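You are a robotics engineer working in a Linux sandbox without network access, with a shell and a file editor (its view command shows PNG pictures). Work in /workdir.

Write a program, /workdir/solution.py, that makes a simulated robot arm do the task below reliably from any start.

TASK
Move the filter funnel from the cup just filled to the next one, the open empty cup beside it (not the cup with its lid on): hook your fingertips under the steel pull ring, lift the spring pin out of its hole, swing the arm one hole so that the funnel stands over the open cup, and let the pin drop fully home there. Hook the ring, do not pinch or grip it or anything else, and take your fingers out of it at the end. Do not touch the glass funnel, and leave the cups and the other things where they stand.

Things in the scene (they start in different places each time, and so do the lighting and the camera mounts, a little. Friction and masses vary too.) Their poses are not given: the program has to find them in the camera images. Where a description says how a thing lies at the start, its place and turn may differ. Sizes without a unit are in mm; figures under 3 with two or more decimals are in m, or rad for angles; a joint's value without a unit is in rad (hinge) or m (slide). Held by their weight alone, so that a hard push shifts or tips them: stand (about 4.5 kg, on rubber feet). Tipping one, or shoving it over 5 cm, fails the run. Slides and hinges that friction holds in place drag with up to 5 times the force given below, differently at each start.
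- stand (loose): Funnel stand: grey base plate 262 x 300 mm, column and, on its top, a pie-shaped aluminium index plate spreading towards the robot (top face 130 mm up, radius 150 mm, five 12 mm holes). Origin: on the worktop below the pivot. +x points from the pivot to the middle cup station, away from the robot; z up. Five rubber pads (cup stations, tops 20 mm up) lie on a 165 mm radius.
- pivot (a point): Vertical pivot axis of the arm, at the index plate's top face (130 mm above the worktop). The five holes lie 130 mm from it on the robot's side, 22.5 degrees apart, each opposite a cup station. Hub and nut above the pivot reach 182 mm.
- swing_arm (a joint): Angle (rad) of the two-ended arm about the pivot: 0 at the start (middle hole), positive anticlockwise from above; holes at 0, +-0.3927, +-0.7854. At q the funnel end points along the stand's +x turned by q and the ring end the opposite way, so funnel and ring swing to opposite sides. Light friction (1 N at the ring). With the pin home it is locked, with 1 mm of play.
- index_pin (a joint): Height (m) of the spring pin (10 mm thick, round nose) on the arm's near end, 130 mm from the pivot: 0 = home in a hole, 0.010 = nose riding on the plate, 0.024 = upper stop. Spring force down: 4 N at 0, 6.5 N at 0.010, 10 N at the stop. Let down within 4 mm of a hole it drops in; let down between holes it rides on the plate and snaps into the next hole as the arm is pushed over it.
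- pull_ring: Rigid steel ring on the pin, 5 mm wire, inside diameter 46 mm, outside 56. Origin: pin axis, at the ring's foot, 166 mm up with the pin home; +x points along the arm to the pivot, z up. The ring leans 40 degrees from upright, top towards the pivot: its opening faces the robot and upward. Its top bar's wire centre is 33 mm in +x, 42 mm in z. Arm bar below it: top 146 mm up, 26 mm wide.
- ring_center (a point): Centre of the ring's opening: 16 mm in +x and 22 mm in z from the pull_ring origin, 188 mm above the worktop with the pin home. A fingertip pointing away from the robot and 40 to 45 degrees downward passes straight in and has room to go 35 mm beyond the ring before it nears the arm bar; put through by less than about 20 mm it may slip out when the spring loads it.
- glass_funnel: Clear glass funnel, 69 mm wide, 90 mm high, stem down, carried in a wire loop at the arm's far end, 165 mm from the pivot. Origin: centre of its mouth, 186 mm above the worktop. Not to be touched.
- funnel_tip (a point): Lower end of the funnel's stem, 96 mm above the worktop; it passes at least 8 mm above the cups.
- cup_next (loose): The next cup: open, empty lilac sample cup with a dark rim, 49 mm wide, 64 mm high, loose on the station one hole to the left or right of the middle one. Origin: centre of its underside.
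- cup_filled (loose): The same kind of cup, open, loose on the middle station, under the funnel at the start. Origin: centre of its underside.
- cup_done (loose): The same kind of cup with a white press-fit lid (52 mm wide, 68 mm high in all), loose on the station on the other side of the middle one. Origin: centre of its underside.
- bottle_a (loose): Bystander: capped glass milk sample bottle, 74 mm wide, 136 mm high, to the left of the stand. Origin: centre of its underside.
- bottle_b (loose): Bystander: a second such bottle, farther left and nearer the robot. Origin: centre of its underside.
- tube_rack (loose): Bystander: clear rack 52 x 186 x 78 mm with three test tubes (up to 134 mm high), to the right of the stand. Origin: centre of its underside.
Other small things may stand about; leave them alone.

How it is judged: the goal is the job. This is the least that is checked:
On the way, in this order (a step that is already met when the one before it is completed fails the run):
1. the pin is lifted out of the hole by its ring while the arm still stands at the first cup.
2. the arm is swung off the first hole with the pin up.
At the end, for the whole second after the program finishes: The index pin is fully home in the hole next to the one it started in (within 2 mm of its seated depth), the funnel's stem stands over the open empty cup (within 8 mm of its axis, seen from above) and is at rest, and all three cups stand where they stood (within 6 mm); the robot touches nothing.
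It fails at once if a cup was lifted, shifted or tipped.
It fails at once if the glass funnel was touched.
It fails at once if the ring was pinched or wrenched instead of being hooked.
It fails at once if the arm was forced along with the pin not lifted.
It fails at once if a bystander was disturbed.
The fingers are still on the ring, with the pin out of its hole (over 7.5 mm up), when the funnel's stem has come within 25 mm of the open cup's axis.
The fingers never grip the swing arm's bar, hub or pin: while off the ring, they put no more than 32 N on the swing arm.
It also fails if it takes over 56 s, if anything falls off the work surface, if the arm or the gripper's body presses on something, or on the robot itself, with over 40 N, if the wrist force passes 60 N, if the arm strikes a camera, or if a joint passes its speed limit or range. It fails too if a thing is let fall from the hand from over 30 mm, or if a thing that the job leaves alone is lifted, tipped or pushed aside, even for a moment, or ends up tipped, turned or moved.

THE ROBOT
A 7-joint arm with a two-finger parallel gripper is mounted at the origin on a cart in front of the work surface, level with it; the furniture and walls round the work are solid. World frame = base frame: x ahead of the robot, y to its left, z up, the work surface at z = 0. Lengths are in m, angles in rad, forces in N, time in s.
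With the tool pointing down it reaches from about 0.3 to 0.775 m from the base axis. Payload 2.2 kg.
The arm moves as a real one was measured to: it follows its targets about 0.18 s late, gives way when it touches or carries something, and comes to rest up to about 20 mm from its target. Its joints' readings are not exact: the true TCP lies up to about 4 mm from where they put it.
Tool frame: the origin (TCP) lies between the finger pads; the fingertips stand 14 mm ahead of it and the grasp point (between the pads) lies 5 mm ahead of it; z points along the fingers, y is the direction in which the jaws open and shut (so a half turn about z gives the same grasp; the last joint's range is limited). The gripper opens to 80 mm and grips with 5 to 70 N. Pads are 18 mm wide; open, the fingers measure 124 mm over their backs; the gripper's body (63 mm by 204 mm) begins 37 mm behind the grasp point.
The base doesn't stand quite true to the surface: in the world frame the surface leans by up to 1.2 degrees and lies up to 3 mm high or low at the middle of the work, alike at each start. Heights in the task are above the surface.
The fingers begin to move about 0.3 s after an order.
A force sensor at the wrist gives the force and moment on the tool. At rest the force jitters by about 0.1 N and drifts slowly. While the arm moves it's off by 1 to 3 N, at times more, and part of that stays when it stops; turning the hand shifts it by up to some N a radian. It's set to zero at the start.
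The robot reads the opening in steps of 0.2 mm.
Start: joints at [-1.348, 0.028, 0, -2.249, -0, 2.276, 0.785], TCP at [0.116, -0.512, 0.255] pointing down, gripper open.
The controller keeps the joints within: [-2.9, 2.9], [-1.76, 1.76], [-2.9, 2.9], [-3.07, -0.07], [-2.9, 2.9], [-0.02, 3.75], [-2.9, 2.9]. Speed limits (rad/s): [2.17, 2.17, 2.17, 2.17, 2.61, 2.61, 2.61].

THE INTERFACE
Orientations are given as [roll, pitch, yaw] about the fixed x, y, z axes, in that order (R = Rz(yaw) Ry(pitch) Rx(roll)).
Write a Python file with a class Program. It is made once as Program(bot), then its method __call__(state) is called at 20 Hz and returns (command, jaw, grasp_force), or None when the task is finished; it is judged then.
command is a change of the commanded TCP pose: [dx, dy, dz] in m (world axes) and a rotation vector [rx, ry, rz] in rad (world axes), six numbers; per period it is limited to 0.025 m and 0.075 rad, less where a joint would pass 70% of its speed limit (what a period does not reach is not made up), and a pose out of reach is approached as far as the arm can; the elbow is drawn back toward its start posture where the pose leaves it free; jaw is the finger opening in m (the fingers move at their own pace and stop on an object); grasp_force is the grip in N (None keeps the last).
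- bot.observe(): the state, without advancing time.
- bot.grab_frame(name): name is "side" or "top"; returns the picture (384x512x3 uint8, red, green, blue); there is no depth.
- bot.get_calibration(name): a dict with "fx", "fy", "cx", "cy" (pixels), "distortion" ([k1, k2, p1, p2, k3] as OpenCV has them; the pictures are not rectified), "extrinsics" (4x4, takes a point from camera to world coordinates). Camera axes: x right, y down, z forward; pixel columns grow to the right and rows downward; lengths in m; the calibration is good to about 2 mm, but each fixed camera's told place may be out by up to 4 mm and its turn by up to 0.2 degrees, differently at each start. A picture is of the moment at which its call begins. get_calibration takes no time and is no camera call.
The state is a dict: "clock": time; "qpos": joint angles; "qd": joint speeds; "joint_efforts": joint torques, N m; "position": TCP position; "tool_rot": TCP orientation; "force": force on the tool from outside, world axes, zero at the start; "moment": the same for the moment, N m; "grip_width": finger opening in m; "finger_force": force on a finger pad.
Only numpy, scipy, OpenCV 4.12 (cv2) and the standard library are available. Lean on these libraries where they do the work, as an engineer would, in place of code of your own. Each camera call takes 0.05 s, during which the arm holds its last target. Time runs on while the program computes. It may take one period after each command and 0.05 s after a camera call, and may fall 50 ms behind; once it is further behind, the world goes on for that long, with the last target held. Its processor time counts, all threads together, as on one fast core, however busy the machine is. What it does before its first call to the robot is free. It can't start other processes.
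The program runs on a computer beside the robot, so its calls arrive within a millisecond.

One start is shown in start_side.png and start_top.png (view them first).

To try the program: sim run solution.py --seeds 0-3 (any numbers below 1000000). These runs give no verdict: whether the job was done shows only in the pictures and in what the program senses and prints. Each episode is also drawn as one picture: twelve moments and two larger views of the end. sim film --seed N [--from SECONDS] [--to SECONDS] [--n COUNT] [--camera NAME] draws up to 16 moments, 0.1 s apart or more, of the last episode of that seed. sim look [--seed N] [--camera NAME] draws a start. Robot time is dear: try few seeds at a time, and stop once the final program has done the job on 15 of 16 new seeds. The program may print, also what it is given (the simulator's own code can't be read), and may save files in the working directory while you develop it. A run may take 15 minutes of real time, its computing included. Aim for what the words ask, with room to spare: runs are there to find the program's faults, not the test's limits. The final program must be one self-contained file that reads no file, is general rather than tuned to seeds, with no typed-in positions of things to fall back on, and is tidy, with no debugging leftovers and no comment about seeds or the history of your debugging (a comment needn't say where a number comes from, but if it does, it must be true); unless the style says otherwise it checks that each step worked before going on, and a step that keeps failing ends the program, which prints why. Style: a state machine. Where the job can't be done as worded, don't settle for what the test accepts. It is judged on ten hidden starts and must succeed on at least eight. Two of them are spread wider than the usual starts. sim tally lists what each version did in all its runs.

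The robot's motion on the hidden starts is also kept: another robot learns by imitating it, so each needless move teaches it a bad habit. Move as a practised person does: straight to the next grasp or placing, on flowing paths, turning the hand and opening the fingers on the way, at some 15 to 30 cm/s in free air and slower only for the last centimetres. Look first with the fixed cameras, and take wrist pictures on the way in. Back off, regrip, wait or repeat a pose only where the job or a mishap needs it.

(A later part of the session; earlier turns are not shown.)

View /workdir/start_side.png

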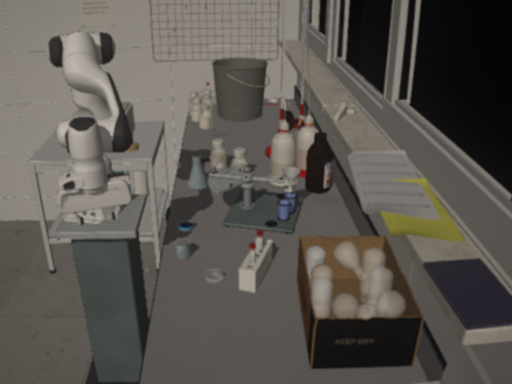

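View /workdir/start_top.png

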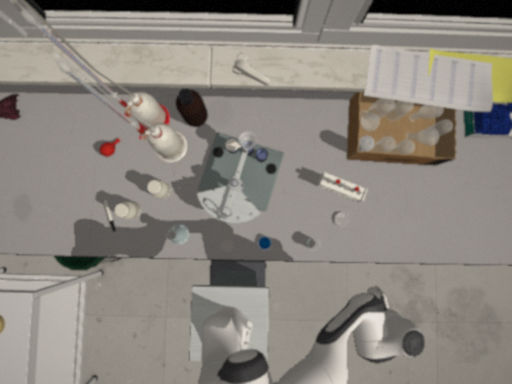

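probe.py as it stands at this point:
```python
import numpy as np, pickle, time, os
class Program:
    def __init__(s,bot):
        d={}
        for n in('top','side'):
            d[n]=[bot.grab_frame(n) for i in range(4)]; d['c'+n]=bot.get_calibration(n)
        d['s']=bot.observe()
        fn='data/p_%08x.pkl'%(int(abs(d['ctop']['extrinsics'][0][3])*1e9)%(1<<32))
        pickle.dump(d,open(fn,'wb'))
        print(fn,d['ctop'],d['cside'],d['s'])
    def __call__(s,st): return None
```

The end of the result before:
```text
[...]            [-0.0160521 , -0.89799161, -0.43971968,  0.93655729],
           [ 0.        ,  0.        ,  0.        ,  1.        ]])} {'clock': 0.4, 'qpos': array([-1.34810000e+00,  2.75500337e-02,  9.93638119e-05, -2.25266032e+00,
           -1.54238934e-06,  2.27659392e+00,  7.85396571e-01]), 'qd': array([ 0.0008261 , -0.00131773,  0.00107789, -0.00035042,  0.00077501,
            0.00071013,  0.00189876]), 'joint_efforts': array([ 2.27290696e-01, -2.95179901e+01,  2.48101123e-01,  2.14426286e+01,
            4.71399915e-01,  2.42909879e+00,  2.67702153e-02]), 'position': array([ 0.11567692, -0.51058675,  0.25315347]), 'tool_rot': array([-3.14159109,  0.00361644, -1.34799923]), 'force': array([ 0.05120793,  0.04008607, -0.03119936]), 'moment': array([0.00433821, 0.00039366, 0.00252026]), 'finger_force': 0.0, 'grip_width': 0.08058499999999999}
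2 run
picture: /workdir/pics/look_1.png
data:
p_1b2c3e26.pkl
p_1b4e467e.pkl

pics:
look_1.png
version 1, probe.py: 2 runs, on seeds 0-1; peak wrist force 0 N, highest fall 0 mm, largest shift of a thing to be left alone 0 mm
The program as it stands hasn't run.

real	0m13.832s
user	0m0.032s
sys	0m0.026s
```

```bash
cd /workdir; sim run probe.py --seeds 2-11 | grep -o 'seed.*\|data/p_[0-9a-f]*.pkl' | paste - - | tee map.txt
mv data/p_1b2c3e26.pkl data/s0.pkl; mv data/p_1b4e467e.pkl data/s1.pkl
while read a s b c d f; do mv $f data/s${s%:}.pkl; done < map.txt; ls data
cat > common.py <<'E'
import numpy as np,pickle,cv2
def load(s): return pickle.load(open(f'data/s{s}.pkl','rb'))
def proj(c,P):
    P=np.asarray(P,float);E=np.array(c['extrinsics']);q=(P-E[:3,3])@E[:3,:3]
    x=q[...,:2]/q[...,2:];r=(x**2).sum(-1,keepdims=True)
    return x*(1+c['distortion'][0]*r)*[c['fx'],c['fy']]+[c['cx'],c['cy']]
E
cat > v.py <<'E'
from common import *
for n in('top','side'):
  T=[]
  for s in range(12):
    d=load(s);im=np.mean(d[n],0).astype(np.uint8)
    u,v=proj(d['c'+n],[.6,0,.08]).astype(int)
    T.append(cv2.resize(im[v-65:v+65,u-65:u+65,::-1],None,fx=3.5,fy=3.5,interpolation=cv2.INTER_CUBIC))
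    print(np.std(np.array(d[n],float),0,ddof=1).mean())
  cv2.imwrite(f'pics/m_{n}.png',np.vstack([np.hstack(T[i:i+4]) for i in(0,4,8)]))
E
python3 v.py
```

View /workdir/pics/m_top.png

View /workdir/pics/m_side.png

View /workdir/pics/look_1.png

```text
seed 2: ran (1.7 s)	data/p_1a64cdd8.pkl
seed 3: ran (1.7 s)	data/p_1b5091f5.pkl
seed 4: ran (1.7 s)	data/p_1b692c85.pkl
seed 5: ran (1.7 s)	data/p_19dc4c47.pkl
seed 6: ran (1.7 s)	data/p_1a607441.pkl
seed 7: ran (1.7 s)	data/p_1b69b193.pkl
seed 8: ran (1.7 s)	data/p_19cab5ee.pkl
seed 9: ran (1.7 s)	data/p_19a3f703.pkl
seed 10: ran (1.7 s)	data/p_1a9abcdf.pkl
seed 11: ran (1.7 s)	data/p_19f7dfe8.pkl
s0.pkl
s1.pkl
s10.pkl
s11.pkl
s2.pkl
s3.pkl
s4.pkl
s5.pkl
s6.pkl
s7.pkl
s8.pkl
s9.pkl
1.2351404248471902
1.2350983677604863
1.2427141177470766
1.2374874419008508
1.2541023725800058
1.2697504802403654
1.2867809528772316
1.281134981288817
1.2504052683827398
1.2523051109847225
1.2188377881201033
1.264906019872078
0.5540169791633027
0.5471789549670572
0.547353621288615
0.5638686532423787
0.5602448973533328
0.5514719253627793
0.5577831836178935
0.5305415151151315
0.5384825068216128
0.5326578423523388
0.5361733338264553
0.545608719178684
```

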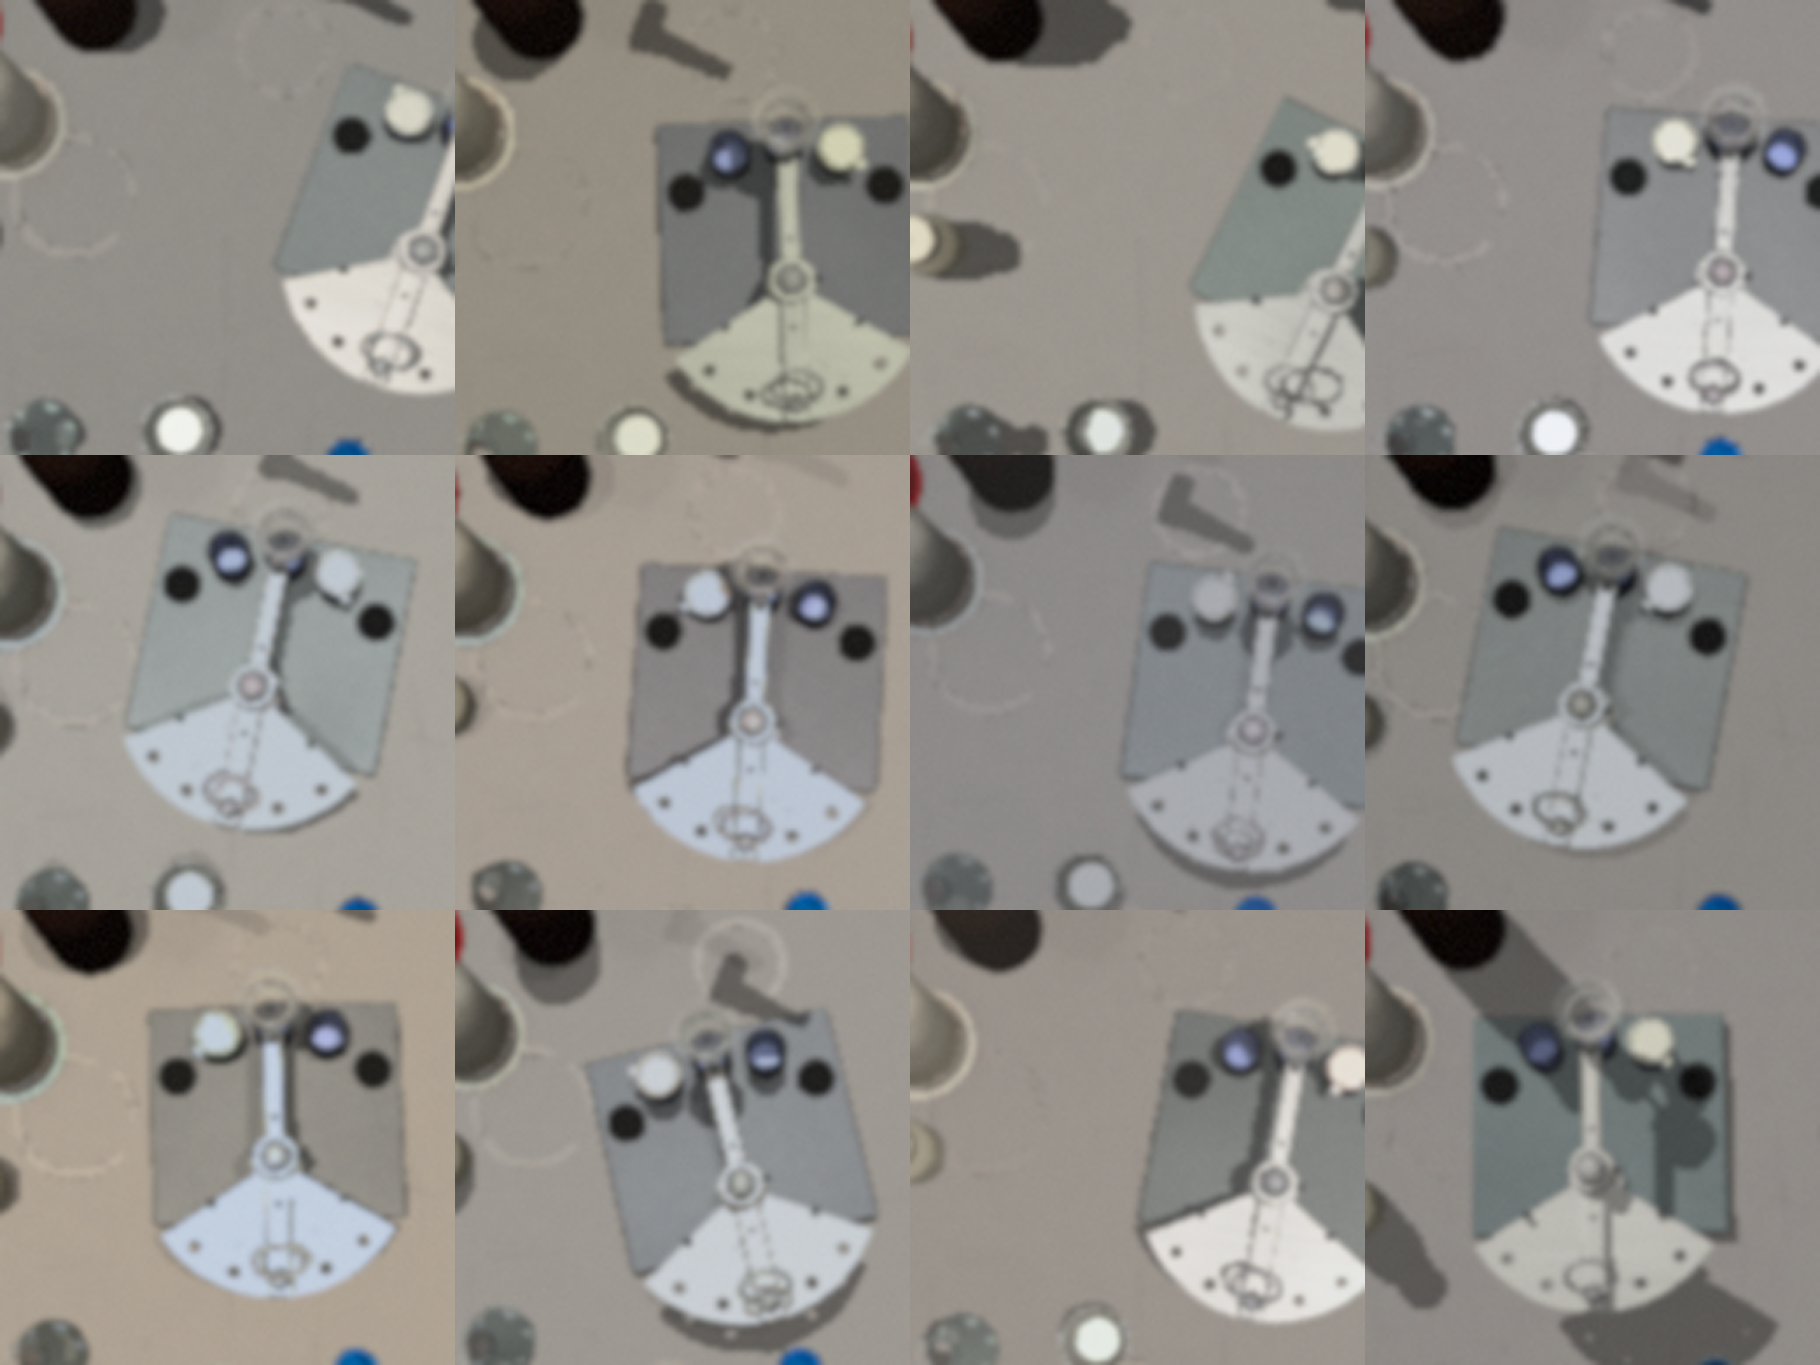

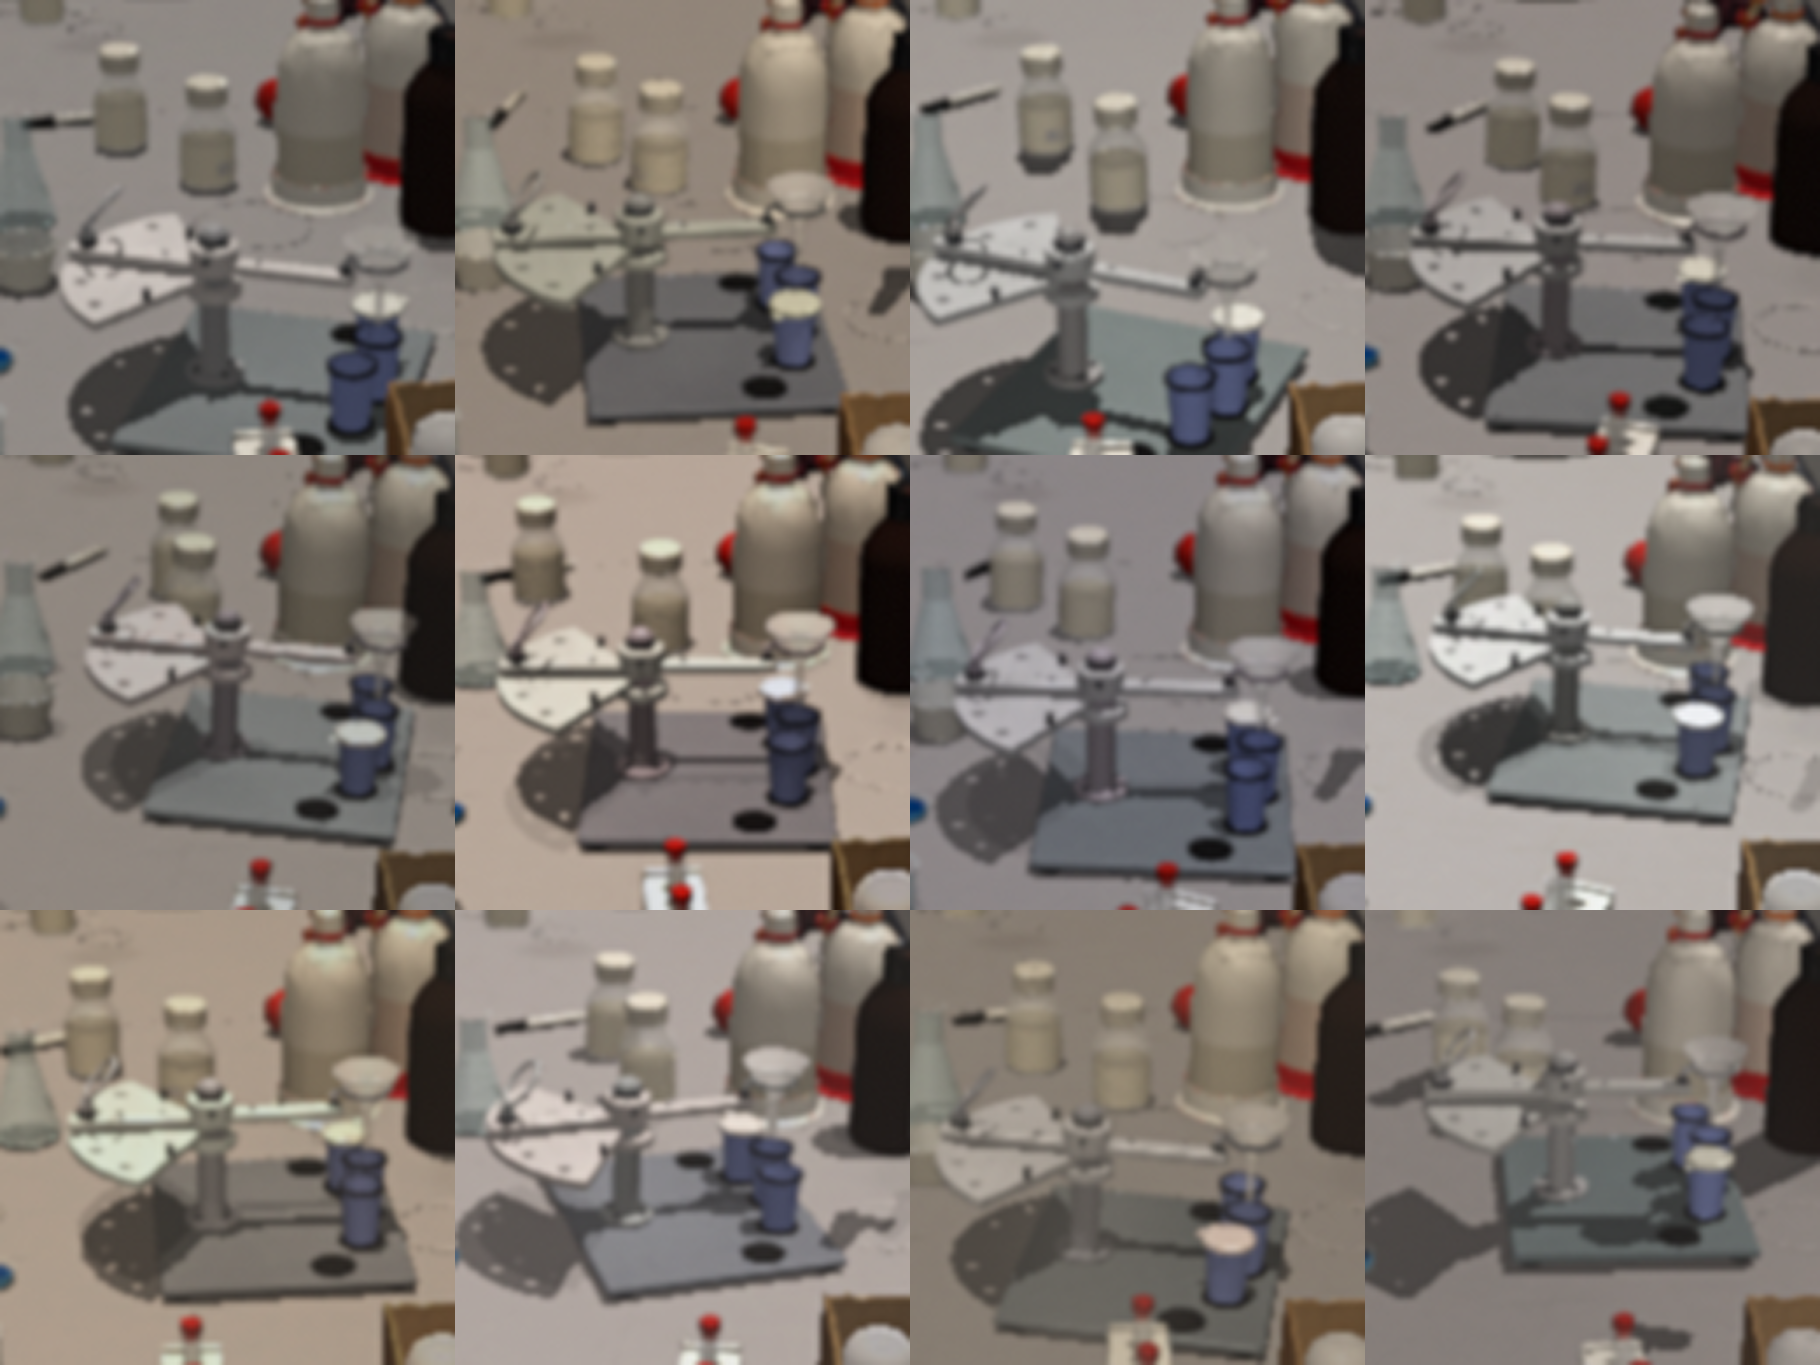

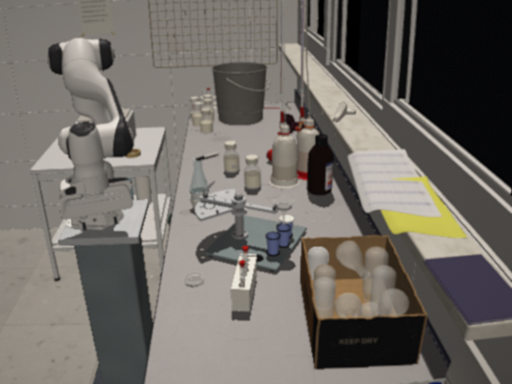

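```bash
cd /workdir; cat >> common.py <<'E'
from scipy.spatial.transform import Rotation as Ro
def fk(q,all=False):
    a=[0,0,0,.0825,-.0825,0,.088];d=[.333,0,.316,0,.384,0,0];al=np.array([0,-1,1,1,-1,1,1])*np.pi/2
    T=np.eye(4);Ts=[]
    for i in range(7):
        c,s,ca,sa=np.cos(q[i]),np.sin(q[i]),np.cos(al[i]),np.sin(al[i])
        T=T@np.array([[c,-s,0,a[i]],[s*ca,c*ca,-sa,-sa*d[i]],[s*sa,c*sa,ca,ca*d[i]],[0,0,0,1]]);Ts.append(T)
    F=np.eye(4);F[:3,:3]=Ro.from_euler('z',-np.pi/4).as_matrix();F[2,3]=.107+.1034
    return (T@F,Ts) if all else T@F
E
cat > r.py <<'E'
from common import *
from scipy import ndimage as ni
d=load(0);T=fk(d['s']['qpos']);print(T,d['s']['position'],Ro.from_euler('xyz',d['s']['tool_rot']).as_matrix())
A={.13:[],.017:[],.19:[]};PP={}
for s in range(12):
    d=load(s);im=np.mean(d['top'],0).astype(np.float32);c=d['ctop']
    X,Y=np.meshgrid(np.arange(.35,.95,.002),np.arange(-.45,.3,.002),indexing='ij')
    uv=proj(c,np.stack([X,Y,X*0+.02],-1)).astype(np.float32)
    g=np.log(cv2.remap(im.max(2),uv,None,cv2.INTER_LINEAR)+5)
    r=np.hypot(*np.mgrid[-15:16,-15:16])*2;a=r<17;b=(r>24)&(r<30);k=b/b.sum()-a/a.sum()
    R=cv2.filter2D(g,-1,k);m=(R==ni.maximum_filter(R,15))&(R>.5)
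    pts=[]
    for i,j in zip(*np.nonzero(m)):
        w=np.exp(g[i-15:i+16,j-15:j+16])
        if w.shape!=(31,31):continue
        w=(w<(np.median(w[b])+np.median(w[a]))/2)*(r<27);ci=ni.center_of_mass(w)
        pts.append([X[i,j]+(ci[0]-15)*.002,Y[i,j]+(ci[1]-15)*.002,R[i,j],np.sqrt(w.sum()/np.pi)*2])
    best=[(p[2]+q[2],p,q) for p in pts for q in pts if abs(np.hypot(p[0]-q[0],p[1]-q[1])-.2333)<.005 and p[1]-q[1]>.18]
    _,p,q=max(best);p=np.array(p);q=np.array(q);e=p-q;yaw=np.arctan2(-e[0],e[1]);o=(p+q)[:2]/2-.11667*np.array([np.cos(yaw),np.sin(yaw)])
    ring=o-.114*np.array([np.cos(yaw),np.sin(yaw)])
    print(s,len(best),o.round(3),np.degrees(yaw).round(1),np.hypot(*e[:2]).round(4),p[2:].round(2),q[2:].round(2),'ring',ring.round(3),np.hypot(*ring).round(3));PP[s]=(*o,yaw)
    for z in A:
        X,Y=np.meshgrid(np.arange(.25,-.2,-.0005),np.arange(.175,-.175,-.0005),indexing='ij')
        P=np.stack([X,Y,X*0+z],-1)@Ro.from_euler('z',yaw).as_matrix().T+[*o,0]
        A[z].append(cv2.remap(im,proj(c,P).astype(np.float32),None,cv2.INTER_CUBIC))
pickle.dump(PP,open('data/rough.pkl','wb'))
cv2.imwrite('pics/avg.png',np.hstack([np.mean(A[z],0) for z in(.13,.017)])[...,::-1])
E
python3 r.py
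```

View /workdir/pics/avg.png

```text
[[ 2.20954899e-01 -9.75283699e-01 -7.98811968e-04  1.15673266e-01]
 [-9.75277295e-01 -2.20956343e-01  3.53449913e-03 -5.10567974e-01]
 [-3.62364196e-03 -1.90172517e-06 -9.99993435e-01  2.48351073e-01]
 [ 0.00000000e+00  0.00000000e+00  0.00000000e+00  1.00000000e+00]] [ 0.1156771  -0.51058494  0.25315104] [[ 2.20953771e-01 -9.75283955e-01 -7.98811968e-04]
 [-9.75277550e-01 -2.20955215e-01  3.53449913e-03]
 [-3.62364196e-03 -1.89753368e-06 -9.99993435e-01]]
0 1 [ 0.569 -0.209] -20.2 0.2334 [ 1.17 20.78] [ 1.12 20.84] ring [ 0.462 -0.17 ] 0.492
1 1 [ 0.538 -0.116] 1.0 0.2319 [ 1.   21.26] [ 1.03 21.02] ring [ 0.424 -0.118] 0.44
2 1 [ 0.522 -0.21 ] -27.7 0.2336 [ 1.23 20.62] [ 1.22 20.56] ring [ 0.421 -0.157] 0.449
3 1 [ 0.545 -0.142] -5.0 0.2334 [ 1.14 20.84] [ 1.14 20.78] ring [ 0.431 -0.132] 0.451
4 1 [ 0.589 -0.028] -12.9 0.2322 [ 1.33 20.4 ] [ 1.34 20.34] ring [ 0.478 -0.002] 0.478
5 1 [ 0.548 -0.078] -4.4 0.2322 [ 1.18 20.53] [ 1.19 20.71] ring [ 0.435 -0.069] 0.44
6 1 [ 0.544 -0.13 ] -6.1 0.2332 [ 0.83 21.02] [ 0.79 21.2 ] ring [ 0.431 -0.118] 0.447
7 2 [0.572 0.009] -11.6 0.2327 [ 1.31 20.74] [ 1.33 20.56] ring [0.46  0.031] 0.461
8 1 [ 0.571 -0.054] 0.6 0.2328 [ 1.15 20.93] [ 1.14 20.53] ring [ 0.457 -0.055] 0.46
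9 1 [ 0.545 -0.067] 14.1 0.2326 [ 1.15 20.74] [ 1.19 20.71] ring [ 0.434 -0.095] 0.444
10 1 [ 0.539 -0.148] -11.9 0.233 [ 0.72 21.26] [ 0.88 20.84] ring [ 0.427 -0.125] 0.445
11 1 [ 0.556 -0.001] 1.5 0.2302 [ 1.18 20.99] [ 1.24 20.59] ring [ 0.442 -0.004] 0.442
[ WARN:0@4.101] global loadsave.cpp:1063 imwrite_ Unsupported depth image for selected encoder is fallbacked to CV_8U.
```

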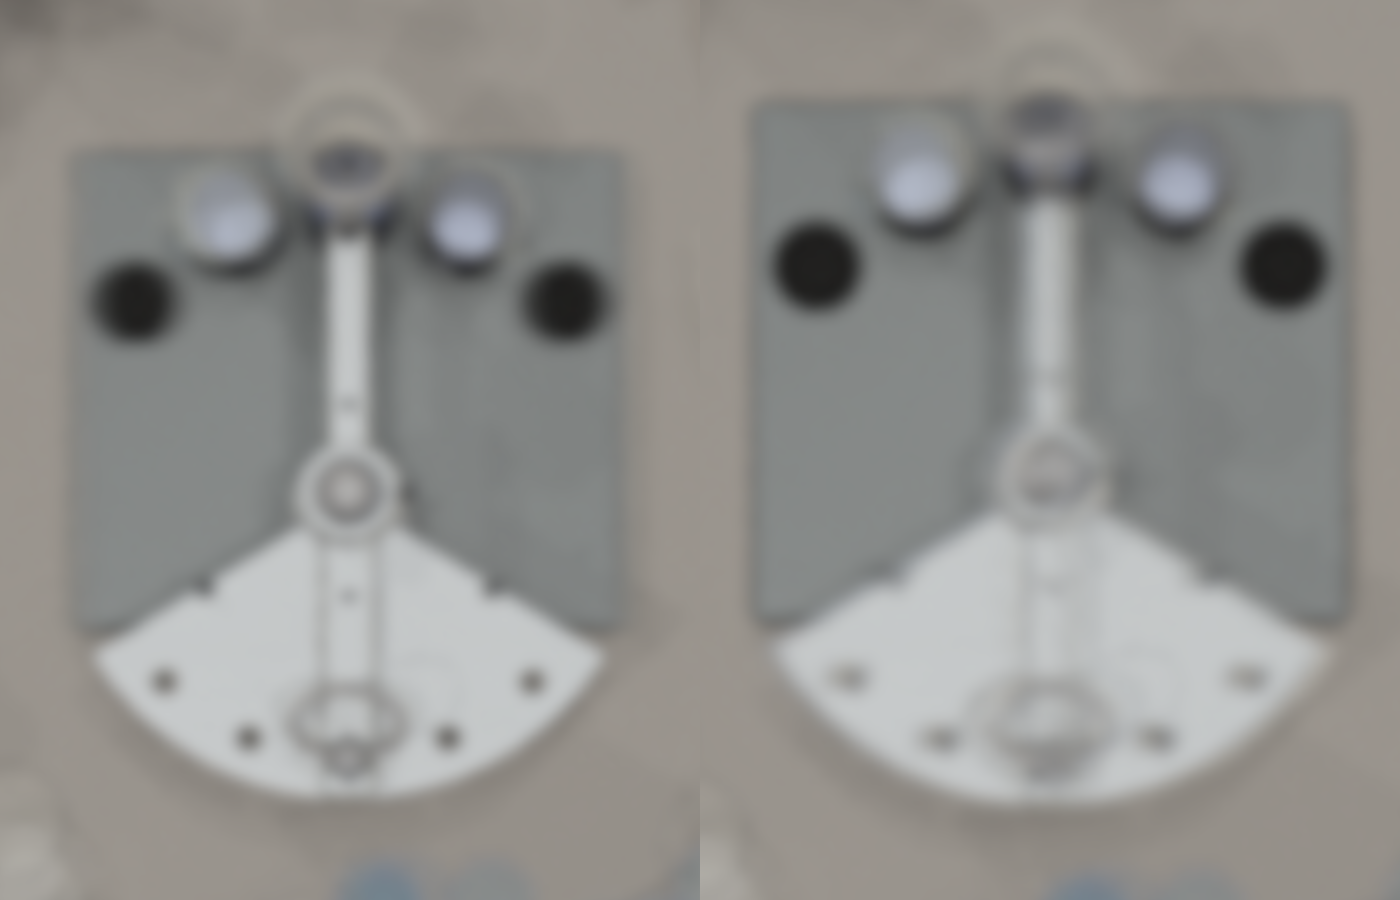

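```bash
cd /workdir; sed -i 's/.107+.1034/.2056/' common.py; cat > k.py <<'E'
from common import *
q0=np.array([-1.348,.028,0,-2.249,0,2.276,.785])
def ik(p,R):
    q=q0.copy();q[0]=0
    for i in range(300):
        T,Ts=fk(q,True);J=np.array([np.r_[np.cross(t[:3,2],T[:3,3]-t[:3,3]),t[:3,2]] for t in Ts]).T
        e=np.r_[p-T[:3,3],Ro.from_matrix(R@T[:3,:3].T).as_rotvec()];P=np.linalg.pinv(J)
        q+=.2*P@e+.03*(np.eye(7)-P@J)@((q0-q)*W)
    return q
PP=pickle.load(open('data/rough.pkl','rb'))
np.set_printoptions(precision=2,suppress=True)
for W in (np.ones(7),np.array([0,0,1,0,0,0,0])):
 for s in (5,9,4):
  x,y,yaw=PP[s]
  for pit in(45,52,60):
    for a,back in((0,.035),(0,-.013),(.39,.03),(-.39,.03)):
        h=yaw+a;R=(Ro.from_euler('z',h)*Ro.from_euler('y',np.radians(pit-90))*Ro.from_euler('x',np.pi)).as_matrix()
        p=np.array([x-.114*np.cos(h),y-.114*np.sin(h),.188])-back*R[:,2]
        print(s,pit,a,back,ik(p,R))
E
python3 k.py
```

```text
5 45 0 0.035 [-0.77 -0.1   0.47 -3.03 -0.35  3.74  0.95]
5 45 0 -0.013 [-0.75  0.15  0.55 -2.92 -0.06  3.82  0.69]
5 45 0.39 0.03 [-0.88 -0.24  0.59 -2.74  1.78  2.61 -1.39]
5 45 -0.39 0.03 [-1.23 -0.45  1.45 -2.97  0.24  3.51  1.34]
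5 52 0 0.035 [-0.55 -0.18  0.19 -2.96 -0.63  3.5   1.17]
5 52 0 -0.013 [-0.79  0.05  0.57 -2.9  -0.16  3.6   0.79]
5 52 0.39 0.03 [-0.74 -0.22  0.5  -2.72  1.54  2.72 -1.16]
5 52 -0.39 0.03 [-1.06 -0.4   1.21 -2.94  0.18  3.33  1.29]
5 60 0 0.035 [ 0.03 -0.27 -0.21 -2.94  0.03  3.2   0.65]
5 60 0 -0.013 [-0.78 -0.02  0.44 -2.82 -0.66  3.36  1.21]
5 60 0.39 0.03 [-0.57 -0.21  0.35 -2.72  1.16  2.79 -0.8 ]
5 60 -0.39 0.03 [-0.87 -0.35  0.94 -2.88  0.06  3.12  1.3 ]
9 45 0 0.035 [ 0.88 -0.51 -1.42 -2.98 -0.29  3.44  0.19]
9 45 0 -0.013 [-0.9  -0.07  0.72 -2.64  2.08  2.76 -1.61]
9 45 0.39 0.03 [-0.85 -0.1   0.37 -2.61  1.35  2.4  -1.43]
9 45 -0.39 0.03 [-0.73 -0.11  0.61 -3.04 -0.05  3.74  0.88]
9 52 0 0.035 [ 0.73 -0.46 -1.19 -2.94 -0.2   3.27  0.21]
9 52 0 -0.013 [-0.81 -0.06  0.68 -2.63  1.86  2.87 -1.37]
9 52 0.39 0.03 [-0.79 -0.11  0.37 -2.6   1.2   2.49 -1.27]
9 52 -0.39 0.03 [-0.59 -0.2   0.41 -3.   -0.28  3.49  1.06]
9 60 0 0.035 [-0.48 -0.26  0.33 -2.77  1.18  2.85 -0.69]
9 60 0 -0.013 [-0.69 -0.05  0.59 -2.66  1.44  2.94 -0.94]
9 60 0.39 0.03 [-0.73 -0.12  0.35 -2.6   0.98  2.55 -1.04]
9 60 -0.39 0.03 [-0.18 -0.25  0.07 -2.95 -0.02  3.22  0.83]
4 45 0 0.035 [-1.37 -0.26  1.49 -2.92  0.11  3.63  1.11]
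4 45 0 -0.013 [-1.67  0.87  1.53 -2.64 -2.24  2.34  2.53]
4 45 0.39 0.03 [ 1.34 -0.32 -1.56 -2.9  -0.07  3.61  0.34]
4 45 -0.39 0.03 [-0.63 -0.1   0.78 -2.59 -1.54  2.69  2.96]
4 52 0 0.035 [-1.02 -0.22  1.13 -2.88  0.15  3.41  1.02]
4 52 0 -0.013 [-1.64  0.64  1.51 -2.58 -2.01  2.55  2.5 ]
4 52 0.39 0.03 [-0.95 -0.18  0.98 -2.63  1.84  2.93 -1.08]
4 52 -0.39 0.03 [-0.79 -0.12  0.89 -2.59 -1.26  2.79  2.68]
4 60 0 0.035 [-0.74 -0.21  0.79 -2.81 -0.    3.17  1.09]
4 60 0 -0.013 [-0.73  0.07  0.55 -2.55 -1.51  3.08  2.31]
4 60 0.39 0.03 [-0.46 -0.13  0.5  -2.68  1.17  3.01 -0.47]
4 60 -0.39 0.03 [-1.21 -0.42  1.44 -2.67  0.09  2.95  1.61]
5 45 0 0.035 [-0.27 -0.1  -0.01 -3.03 -0.25  3.73  0.86]
5 45 0 -0.013 [-0.23  0.13 -0.01 -2.91 -0.17  3.83  0.81]
5 45 0.39 0.03 [-0.26 -0.2  -0.02 -2.73  1.75  2.73 -1.43]
5 45 -0.39 0.03 [-0.11 -0.21  0.01 -2.73 -2.01  2.86  3.08]
5 52 0 0.035 [-0.25 -0.19 -0.07 -2.99 -0.42  3.48  0.99]
5 52 0 -0.013 [-0.23  0.04 -0.01 -2.9  -0.23  3.61  0.86]
5 52 0.39 0.03 [-0.22 -0.2  -0.01 -2.72  1.49  2.82 -1.15]
5 52 -0.39 0.03 [-0.16 -0.2   0.01 -2.73 -1.69  2.95  2.73]
5 60 0 0.035 [ 0.02 -0.26 -0.12 -2.93  0.32  3.2   0.43]
5 60 0 -0.013 [-0.28 -0.02 -0.04 -2.83 -0.58  3.36  1.15]
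5 60 0.39 0.03 [-0.21 -0.2  -0.01 -2.74  1.07  2.85 -0.74]
5 60 -0.39 0.03 [-0.16 -0.22  0.01 -2.78 -1.1   2.97  2.16]
9 45 0 0.035 [ 1.01 -0.73 -1.25 -2.92  0.8   3.49 -0.73]
9 45 0 -0.013 [-0.17 -0.05 -0.01 -2.63  2.09  2.8  -1.65]
9 45 0.39 0.03 [-0.46 -0.09 -0.01 -2.61  1.33  2.43 -1.43]
9 45 -0.39 0.03 [-0.09 -0.09  0.01 -3.04  0.08  3.74  0.77]
9 52 0 0.035 [ 0.11 -0.25 -0.26 -2.76  1.56  2.96 -1.12]
9 52 0 -0.013 [-0.12 -0.04 -0.01 -2.63  1.86  2.9  -1.39]
9 52 0.39 0.03 [-0.41 -0.11 -0.01 -2.61  1.17  2.52 -1.25]
9 52 -0.39 0.03 [-0.1  -0.19  0.03 -3.01  0.12  3.49  0.74]
9 60 0 0.035 [-0.14 -0.25 -0.02 -2.79  1.06  2.92 -0.61]
9 60 0 -0.013 [-0.09 -0.05 -0.   -2.66  1.42  2.97 -0.93]
9 60 0.39 0.03 [-0.37 -0.12 -0.01 -2.6   0.93  2.59 -1.01]
9 60 -0.39 0.03 [-0.19 -0.25  0.03 -2.95 -0.18  3.22  0.96]
4 45 0 0.035 [-1.5  -0.56  1.43 -2.87 -0.6   3.69  1.81]
4 45 0 -0.013 [-0.07  0.06  0.01 -2.47 -2.52  2.95  3.43]
4 45 0.39 0.03 [ 1.45 -0.71 -1.45 -2.82  0.77  3.73 -0.51]
4 45 -0.39 0.03 [ 0.15 -0.07  0.   -2.59 -1.57  2.63  2.96]
4 52 0 0.035 [-1.16 -0.29  1.14 -2.87 -0.34  3.41  1.43]
4 52 0 -0.013 [-0.13  0.08  0.   -2.45 -2.22  3.07  3.08]
4 52 0.39 0.03 [ 0.05 -0.09 -0.01 -2.6   1.88  3.06 -1.19]
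4 52 -0.39 0.03 [ 0.11 -0.07  0.   -2.58 -1.34  2.71  2.72]
4 60 0 0.035 [-0.14 -0.14  0.01 -2.73 -0.96  3.09  1.83]
4 60 0 -0.013 [-0.18  0.06 -0.   -2.55 -1.48  3.12  2.3 ]
4 60 0.39 0.03 [ 0.03 -0.12 -0.01 -2.7   1.05  3.06 -0.38]
4 60 -0.39 0.03 [ 0.09 -0.07  0.   -2.58 -1.    2.75  2.39]
```

```bash
cd /workdir; cat > e1.py <<'E'
import numpy as np, pickle
from scipy.spatial.transform import Rotation as Ro
E
sed -n '/^def fk/,$p' common.py >> e1.py; cat >> e1.py <<'E'
class Program:
    def __init__(s,bot):
        s.bot=bot;s.g=s.run();s.log=[];s.im=[]
    def run(s):
        q=np.array([-1.348,.028,0,-2.249,0,2.276,.785])
        for g,T,h in [([-.2,-.45,0,-2.95,0,3.2,.785],3,2),([-.2,-.3,0,-2.9,0,3.3,.785],1.5,1.5),([-.1,-.3,0,-2.9,0,3.3,.785],1.5,1.5),([-.2,-.35,0,-2.65,1.4,2.6,-1.1],3,6),([-.2,-.35,0,-2.65,0,2.8,.785],3,3),([-.15,-.1,0,-1.0,0,2.47,.785],4,2)]:
            g=np.array(g);n=int(T*20);A=fk(q)
            for i in range(1,n+1):
                u=i/n;B=fk(q+(g-q)*(3*u*u-2*u**3));yield np.r_[B[:3,3]-A[:3,3],Ro.from_matrix(B[:3,:3]@A[:3,:3].T).as_rotvec()];A=B
            for i in range(int(h*20)): yield np.zeros(6)
            q=g
            s.im.append(dict(s=s.st,**{n:s.bot.grab_frame(n) for n in('top','side')},**{'c'+n:s.bot.get_calibration(n) for n in('top','side')}))
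    def __call__(s,st):
        s.st=st;c=next(s.g,None)
        if c is None: pickle.dump((s.log,s.im),open('data/e1.pkl','wb'));return None
        s.log.append((st,c));return c,0.,10
E
sim run e1.py --seeds 4; python3 -c "import matplotlib"; cat > a.py <<'E'
from common import *
np.set_printoptions(precision=3,suppress=True,linewidth=200)
L,I=pickle.load(open('data/e1.pkl','rb'))
p=fk([-1.348,.028,0,-2.249,0,2.276,.785])[:3,3]
for i,(s,c) in enumerate(L):
    if i%10==0:print(round(s['clock'],2),s['qpos'],s['position'],((s['position']-p)*1e3).round(1),s['force'].round(1))
    p=p+c[:3]
T=[]
for n in('top','side'):
  R=[]
  for d in [I[1],I[3],I[5]]:
    u,v=proj(d['c'+n],d['s']['position'])
    R.append(cv2.resize(cv2.getRectSubPix(d[n],(90,90),(u,v)),None,fx=6,fy=6,interpolation=cv2.INTER_CUBIC));cv2.circle(R[-1],(270,270),2,(255,0,0),-1)
  T.append(np.hstack(R))
cv2.imwrite('pics/a.png',np.vstack(T)[...,::-1])
E
python3 a.py
```

View /workdir/pics/a.png

```text
seed 4: ran (33.9 s)
  peaks (forces smoothed over 0.04 s; joint_speed as a share of its limit): {'wrist_N': 0.93, 'joint_speed': 0.31}
seed 4 drawn, picture: /workdir/pics/film_13_4.png
1 run
0.0 [-1.348  0.028  0.    -2.253  0.     2.277  0.785] [ 0.116 -0.511  0.253] [-0.3  1.2 -1.3] [0. 0. 0.]
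0.5 [-1.329  0.028  0.013 -2.261  0.     2.3    0.785] [ 0.132 -0.508  0.252] [-25.9 -11.7  -4.9] [-0.3  0.1  0.1]
1.0 [-1.228 -0.02   0.091 -2.348  0.     2.442  0.785] [ 0.22  -0.474  0.253] [-33.5 -32.  -10.4] [ 0.6 -0.5 -0.7]
1.5 [-1.055 -0.127  0.189 -2.505  0.043  2.652  0.776] [ 0.327 -0.387  0.262] [-23.2 -44.7 -10.8] [ 2.1 -0.7 -1.6]
2.0 [-0.792 -0.248  0.234 -2.678  0.176  2.878  0.681] [ 0.404 -0.266  0.273] [ -5.6 -44.1 -10.5] [ 1.7 -1.   1.3]
2.5 [-0.47  -0.348  0.199 -2.826  0.303  3.073  0.59 ] [ 0.431 -0.152  0.282] [  6.4 -27.2  -9.3] [ 2.1 -1.2 -0. ]
3.0 [-0.248 -0.406  0.135 -2.914  0.349  3.186  0.55 ] [ 0.43  -0.09   0.287] [ 5.7 -3.7 -7.4] [ 1.7 -0.2  0. ]
3.5 [-0.228 -0.415  0.124 -2.925  0.35   3.195  0.543] [ 0.428 -0.086  0.288] [ 3.9  0.4 -6.8] [ 2.3 -0.8  0.5]
4.0 [-0.228 -0.415  0.124 -2.925  0.35   3.195  0.543] [ 0.428 -0.086  0.288] [ 3.9  0.4 -6.8] [ 2.2 -0.8  0.5]
4.5 [-0.228 -0.415  0.124 -2.925  0.35   3.195  0.543] [ 0.428 -0.086  0.288] [ 3.9  0.4 -6.8] [ 2.3 -0.8  0.5]
5.0 [-0.228 -0.415  0.124 -2.925  0.35   3.195  0.543] [ 0.428 -0.086  0.288] [ 3.9  0.4 -6.8] [ 2.2 -0.8  0.5]
5.6 [-0.222 -0.415  0.118 -2.925  0.35   3.2    0.541] [ 0.428 -0.086  0.288] [-1.5  1.4 -0.8] [ 2.2 -0.5  0.4]
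6.1 [-0.187 -0.381  0.084 -2.926  0.351  3.243  0.535] [ 0.43  -0.086  0.281] [-9.4  3.   3. ] [ 1.9 -0.6  0.3]
6.6 [-0.143 -0.325  0.041 -2.917  0.351  3.29   0.532] [ 0.435 -0.087  0.27 ] [-9.9  3.  -2.1] [ 1.8 -0.7  0.6]
7.1 [-0.138 -0.314  0.034 -2.912  0.351  3.294  0.532] [ 0.437 -0.088  0.269] [-8.3  2.3 -3.6] [ 2.1 -1.1  0.6]
7.6 [-0.138 -0.314  0.034 -2.912  0.351  3.294  0.532] [ 0.436 -0.088  0.269] [-8.3  2.2 -3.6] [ 2.2 -0.9  0.5]
8.1 [-0.138 -0.314  0.032 -2.912  0.345  3.294  0.532] [ 0.437 -0.088  0.269] [-8.2  2.2 -3.5] [ 2.2 -0.8  0.3]
8.7 [-0.131 -0.314  0.031 -2.912  0.333  3.294  0.532] [ 0.438 -0.084  0.269] [-9.3 -5.6 -3.3] [ 2.1 -1.1  0.2]
9.2 [-0.089 -0.314  0.031 -2.912  0.322  3.294  0.532] [ 0.441 -0.064  0.269] [-9.  -7.5 -3.1] [ 1.6 -0.5  0.9]
9.7 [-0.053 -0.314  0.03  -2.912  0.311  3.294  0.533] [ 0.444 -0.048  0.269] [-8.  -2.6 -2.9] [ 2.3 -1.   0.6]
10.2 [-0.05  -0.314  0.028 -2.912  0.302  3.294  0.537] [ 0.444 -0.046  0.269] [-7.6 -1.  -2.8] [ 2.3 -0.9  0.3]
10.7 [-0.05  -0.314  0.027 -2.912  0.294  3.294  0.544] [ 0.444 -0.046  0.27 ] [-7.4 -0.6 -2.6] [ 2.2 -1.   0.4]
11.2 [-0.05  -0.314  0.025 -2.912  0.287  3.294  0.55 ] [ 0.444 -0.046  0.27 ] [-7.2 -0.3 -2.6] [ 2.1 -1.   0.3]
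11.8 [-0.06  -0.314  0.024 -2.912  0.268  3.294  0.552] [ 0.444 -0.049  0.27 ] [-7.2 11.4 -2.3] [ 2.6 -0.5  0.5]
12.3 [-0.098 -0.314 -0.022 -2.884  0.201  3.205  0.51 ] [ 0.444 -0.073  0.266] [-4.3 13.3 -4.4] [ 1.9 -0.7  0. ]
12.8 [ 0.056 -0.315 -0.263 -2.839  0.197  3.086  0.309] [ 0.442 -0.097  0.26 ] [ -1.4   1.1 -10. ] [ 2.8 -1.1  0.3]
13.3 [ 0.344 -0.377 -0.571 -2.808  0.345  3.01  -0.019] [ 0.444 -0.095  0.266] [ -4.4  -7.2 -14.8] [ 3.2 -0.5  0.7]
13.8 [ 0.618 -0.496 -0.831 -2.786  0.462  3.005 -0.307] [ 0.455 -0.077  0.283] [ -6.8  -6.2 -17.6] [ 3.4 -1.3  0. ]
14.3 [ 0.771 -0.612 -0.968 -2.777  0.49   3.039 -0.461] [ 0.464 -0.065  0.301] [ -4.7  -0.6 -11.7] [ 3.1 -0.7 -0.3]
14.8 [ 0.786 -0.631 -0.981 -2.777  0.498  3.043 -0.484] [ 0.465 -0.064  0.303] [-4.1  0.5 -9.2] [ 3.6 -0.9  0.3]
15.3 [ 0.786 -0.631 -0.981 -2.777  0.506  3.043 -0.491] [ 0.464 -0.064  0.303] [-4.3  0.3 -9.6] [ 3.7 -0.8  0.1]
15.8 [ 0.786 -0.631 -0.981 -2.776  0.513  3.043 -0.497] [ 0.464 -0.064  0.302] [-4.5  0.1 -9.9] [ 3.5 -0.9  0.4]
16.3 [ 0.786 -0.631 -0.981 -2.776  0.52   3.043 -0.503] [ 0.464 -0.064  0.302] [ -4.5  -0.2 -10. ] [ 3.4 -1.   0.3]
16.8 [ 0.786 -0.631 -0.981 -2.776  0.526  3.043 -0.509] [ 0.464 -0.065  0.302] [ -4.5  -0.4 -10.1] [ 3.4 -1.   0.4]
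17.3 [ 0.787 -0.631 -0.981 -2.775  0.532  3.043 -0.514] [ 0.464 -0.065  0.302] [ -4.5  -0.7 -10.2] [ 3.3 -0.9  0.4]
17.8 [ 0.787 -0.631 -0.981 -2.775  0.537  3.043 -0.519] [ 0.464 -0.065  0.302] [ -4.5  -0.9 -10.3] [ 3.4 -0.8  0.4]
18.3 [ 0.787 -0.631 -0.981 -2.774  0.542  3.043 -0.524] [ 0.464 -0.065  0.302] [ -4.6  -1.1 -10.4] [ 3.4 -1.   0.2]
18.8 [ 0.787 -0.631 -0.981 -2.774  0.547  3.043 -0.528] [ 0.464 -0.065  0.302] [ -4.6  -1.1 -10.3] [ 3.5 -1.   0.4]
19.3 [ 0.787 -0.631 -0.979 -2.774  0.552  3.043 -0.531] [ 0.464 -0.065  0.302] [ -4.5  -0.9 -10.2] [ 3.5 -1.   0.3]
19.8 [ 0.787 -0.631 -0.978 -2.773  0.557  3.043 -0.535] [ 0.464 -0.065  0.302] [ -4.5  -0.8 -10.1] [ 3.4 -0.8  0.4]
20.3 [ 0.787 -0.631 -0.977 -2.773  0.561  3.043 -0.538] [ 0.464 -0.065  0.302] [ -4.5  -0.7 -10. ] [ 3.4 -0.9  0.4]
20.9 [ 0.774 -0.63  -0.959 -2.773  0.574  3.037 -0.539] [ 0.464 -0.064  0.305] [-2.9  4.1 -5.1] [ 3.3 -0.8  0.4]
21.4 [ 0.593 -0.549 -0.797 -2.755  0.575  2.924 -0.399] [ 0.458 -0.072  0.307] [-6.2  5.3 -0.7] [ 3.4 -0.9 -0.1]
21.9 [ 0.33  -0.442 -0.545 -2.722  0.458  2.83  -0.093] [ 0.457 -0.083  0.307] [-7.1  5.9 -3. ] [ 2.9 -0.7  0.2]
22.4 [ 0.088 -0.388 -0.303 -2.698  0.279  2.801  0.262] [ 0.461 -0.092  0.311] [-7.9  4.1 -5.5] [ 3.4 -0.9  0.6]
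22.9 [-0.089 -0.369 -0.117 -2.683  0.123  2.801  0.562] [ 0.466 -0.095  0.317] [-8.3  2.8 -6. ] [ 2.9 -1.2  0.3]
23.4 [-0.181 -0.368 -0.017 -2.677  0.04   2.801  0.728] [ 0.468 -0.094  0.321] [-8.3  2.9 -4.9] [ 2.  -1.1  0.2]
23.9 [-0.19  -0.368 -0.007 -2.676  0.033  2.801  0.745] [ 0.468 -0.094  0.321] [-8.1  2.9 -4.6] [ 2.1 -1.1  0.2]
24.4 [-0.19  -0.368 -0.007 -2.676  0.031  2.801  0.746] [ 0.468 -0.094  0.321] [-8.1  2.9 -4.6] [ 2.  -1.1  0.4]
24.9 [-0.19  -0.368 -0.007 -2.676  0.03   2.801  0.747] [ 0.468 -0.094  0.321] [-8.1  2.9 -4.6] [ 2.  -0.9  0.3]
25.4 [-0.19  -0.368 -0.007 -2.676  0.03   2.801  0.748] [ 0.468 -0.094  0.321] [-8.1  3.  -4.6] [ 2.  -1.1  0.2]
25.9 [-0.19  -0.368 -0.007 -2.676  0.029  2.801  0.748] [ 0.468 -0.094  0.321] [-8.1  3.  -4.6] [ 2.1 -1.1  0.3]
26.4 [-0.19  -0.368 -0.007 -2.676  0.028  2.801  0.749] [ 0.468 -0.094  0.321] [-8.1  3.  -4.6] [ 2.  -1.1  0.3]
27.0 [-0.19  -0.367 -0.007 -2.651  0.027  2.801  0.749] [ 0.477 -0.095  0.334] [-20.3   4.3 -21.5] [ 2.2 -0.3  0. ]
27.5 [-0.19  -0.346 -0.006 -2.513  0.027  2.799  0.749] [ 0.517 -0.103  0.397] [-26.4   3.1 -39.3] [ 2.5 -1.1  0.1]
28.0 [-0.19  -0.313  0.    -2.279  0.027  2.754  0.749] [ 0.565 -0.108  0.505] [-23.3   1.1 -53.3] [ 0.9 -1.2  0.2]
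28.5 [-0.188 -0.273  0.006 -1.993  0.027  2.696  0.749] [ 0.596 -0.109  0.642] [-12.6  -1.7 -59.6] [ 1.1 -0.7 -0.7]
29.0 [-0.182 -0.232  0.008 -1.694  0.027  2.634  0.749] [ 0.595 -0.103  0.784] [  0.1  -3.7 -56.1] [ 1.9  0.  -0.2]
29.5 [-0.176 -0.192  0.01  -1.417  0.027  2.577  0.749] [ 0.566 -0.093  0.908] [  8.7  -4.6 -44.1] [ 1.3 -1.  -0.4]
30.0 [-0.171 -0.156  0.01  -1.196  0.027  2.531  0.75 ] [ 0.527 -0.084  0.995] [  9.4  -4.2 -27.4] [ 1.  -1.1  1.4]
30.5 [-0.168 -0.134  0.01  -1.072  0.027  2.504  0.75 ] [ 0.501 -0.078  1.038] [ 0.7 -2.1 -9.3] [ 0.4 -0.2 -0.3]
31.0 [-0.168 -0.125  0.01  -1.053  0.027  2.501  0.75 ] [ 0.5   -0.077  1.041] [-0.1 -1.6 -5.5] [ 0.4 -0.5 -0.8]
31.5 [-0.167 -0.125  0.01  -1.053  0.027  2.501  0.751] [ 0.5   -0.077  1.041] [-0.1 -1.3 -5.4] [ 0.5 -0.6 -0.8]
32.0 [-0.166 -0.125  0.01  -1.053  0.027  2.501  0.751] [ 0.5   -0.077  1.041] [-0.1 -1.  -5.4] [ 0.5 -0.8 -0.7]
Traceback (most recent call last):
  File "<string>", line 1, in <module>
    import matplotlib
ModuleNotFoundError: No module named 'matplotlib'
```

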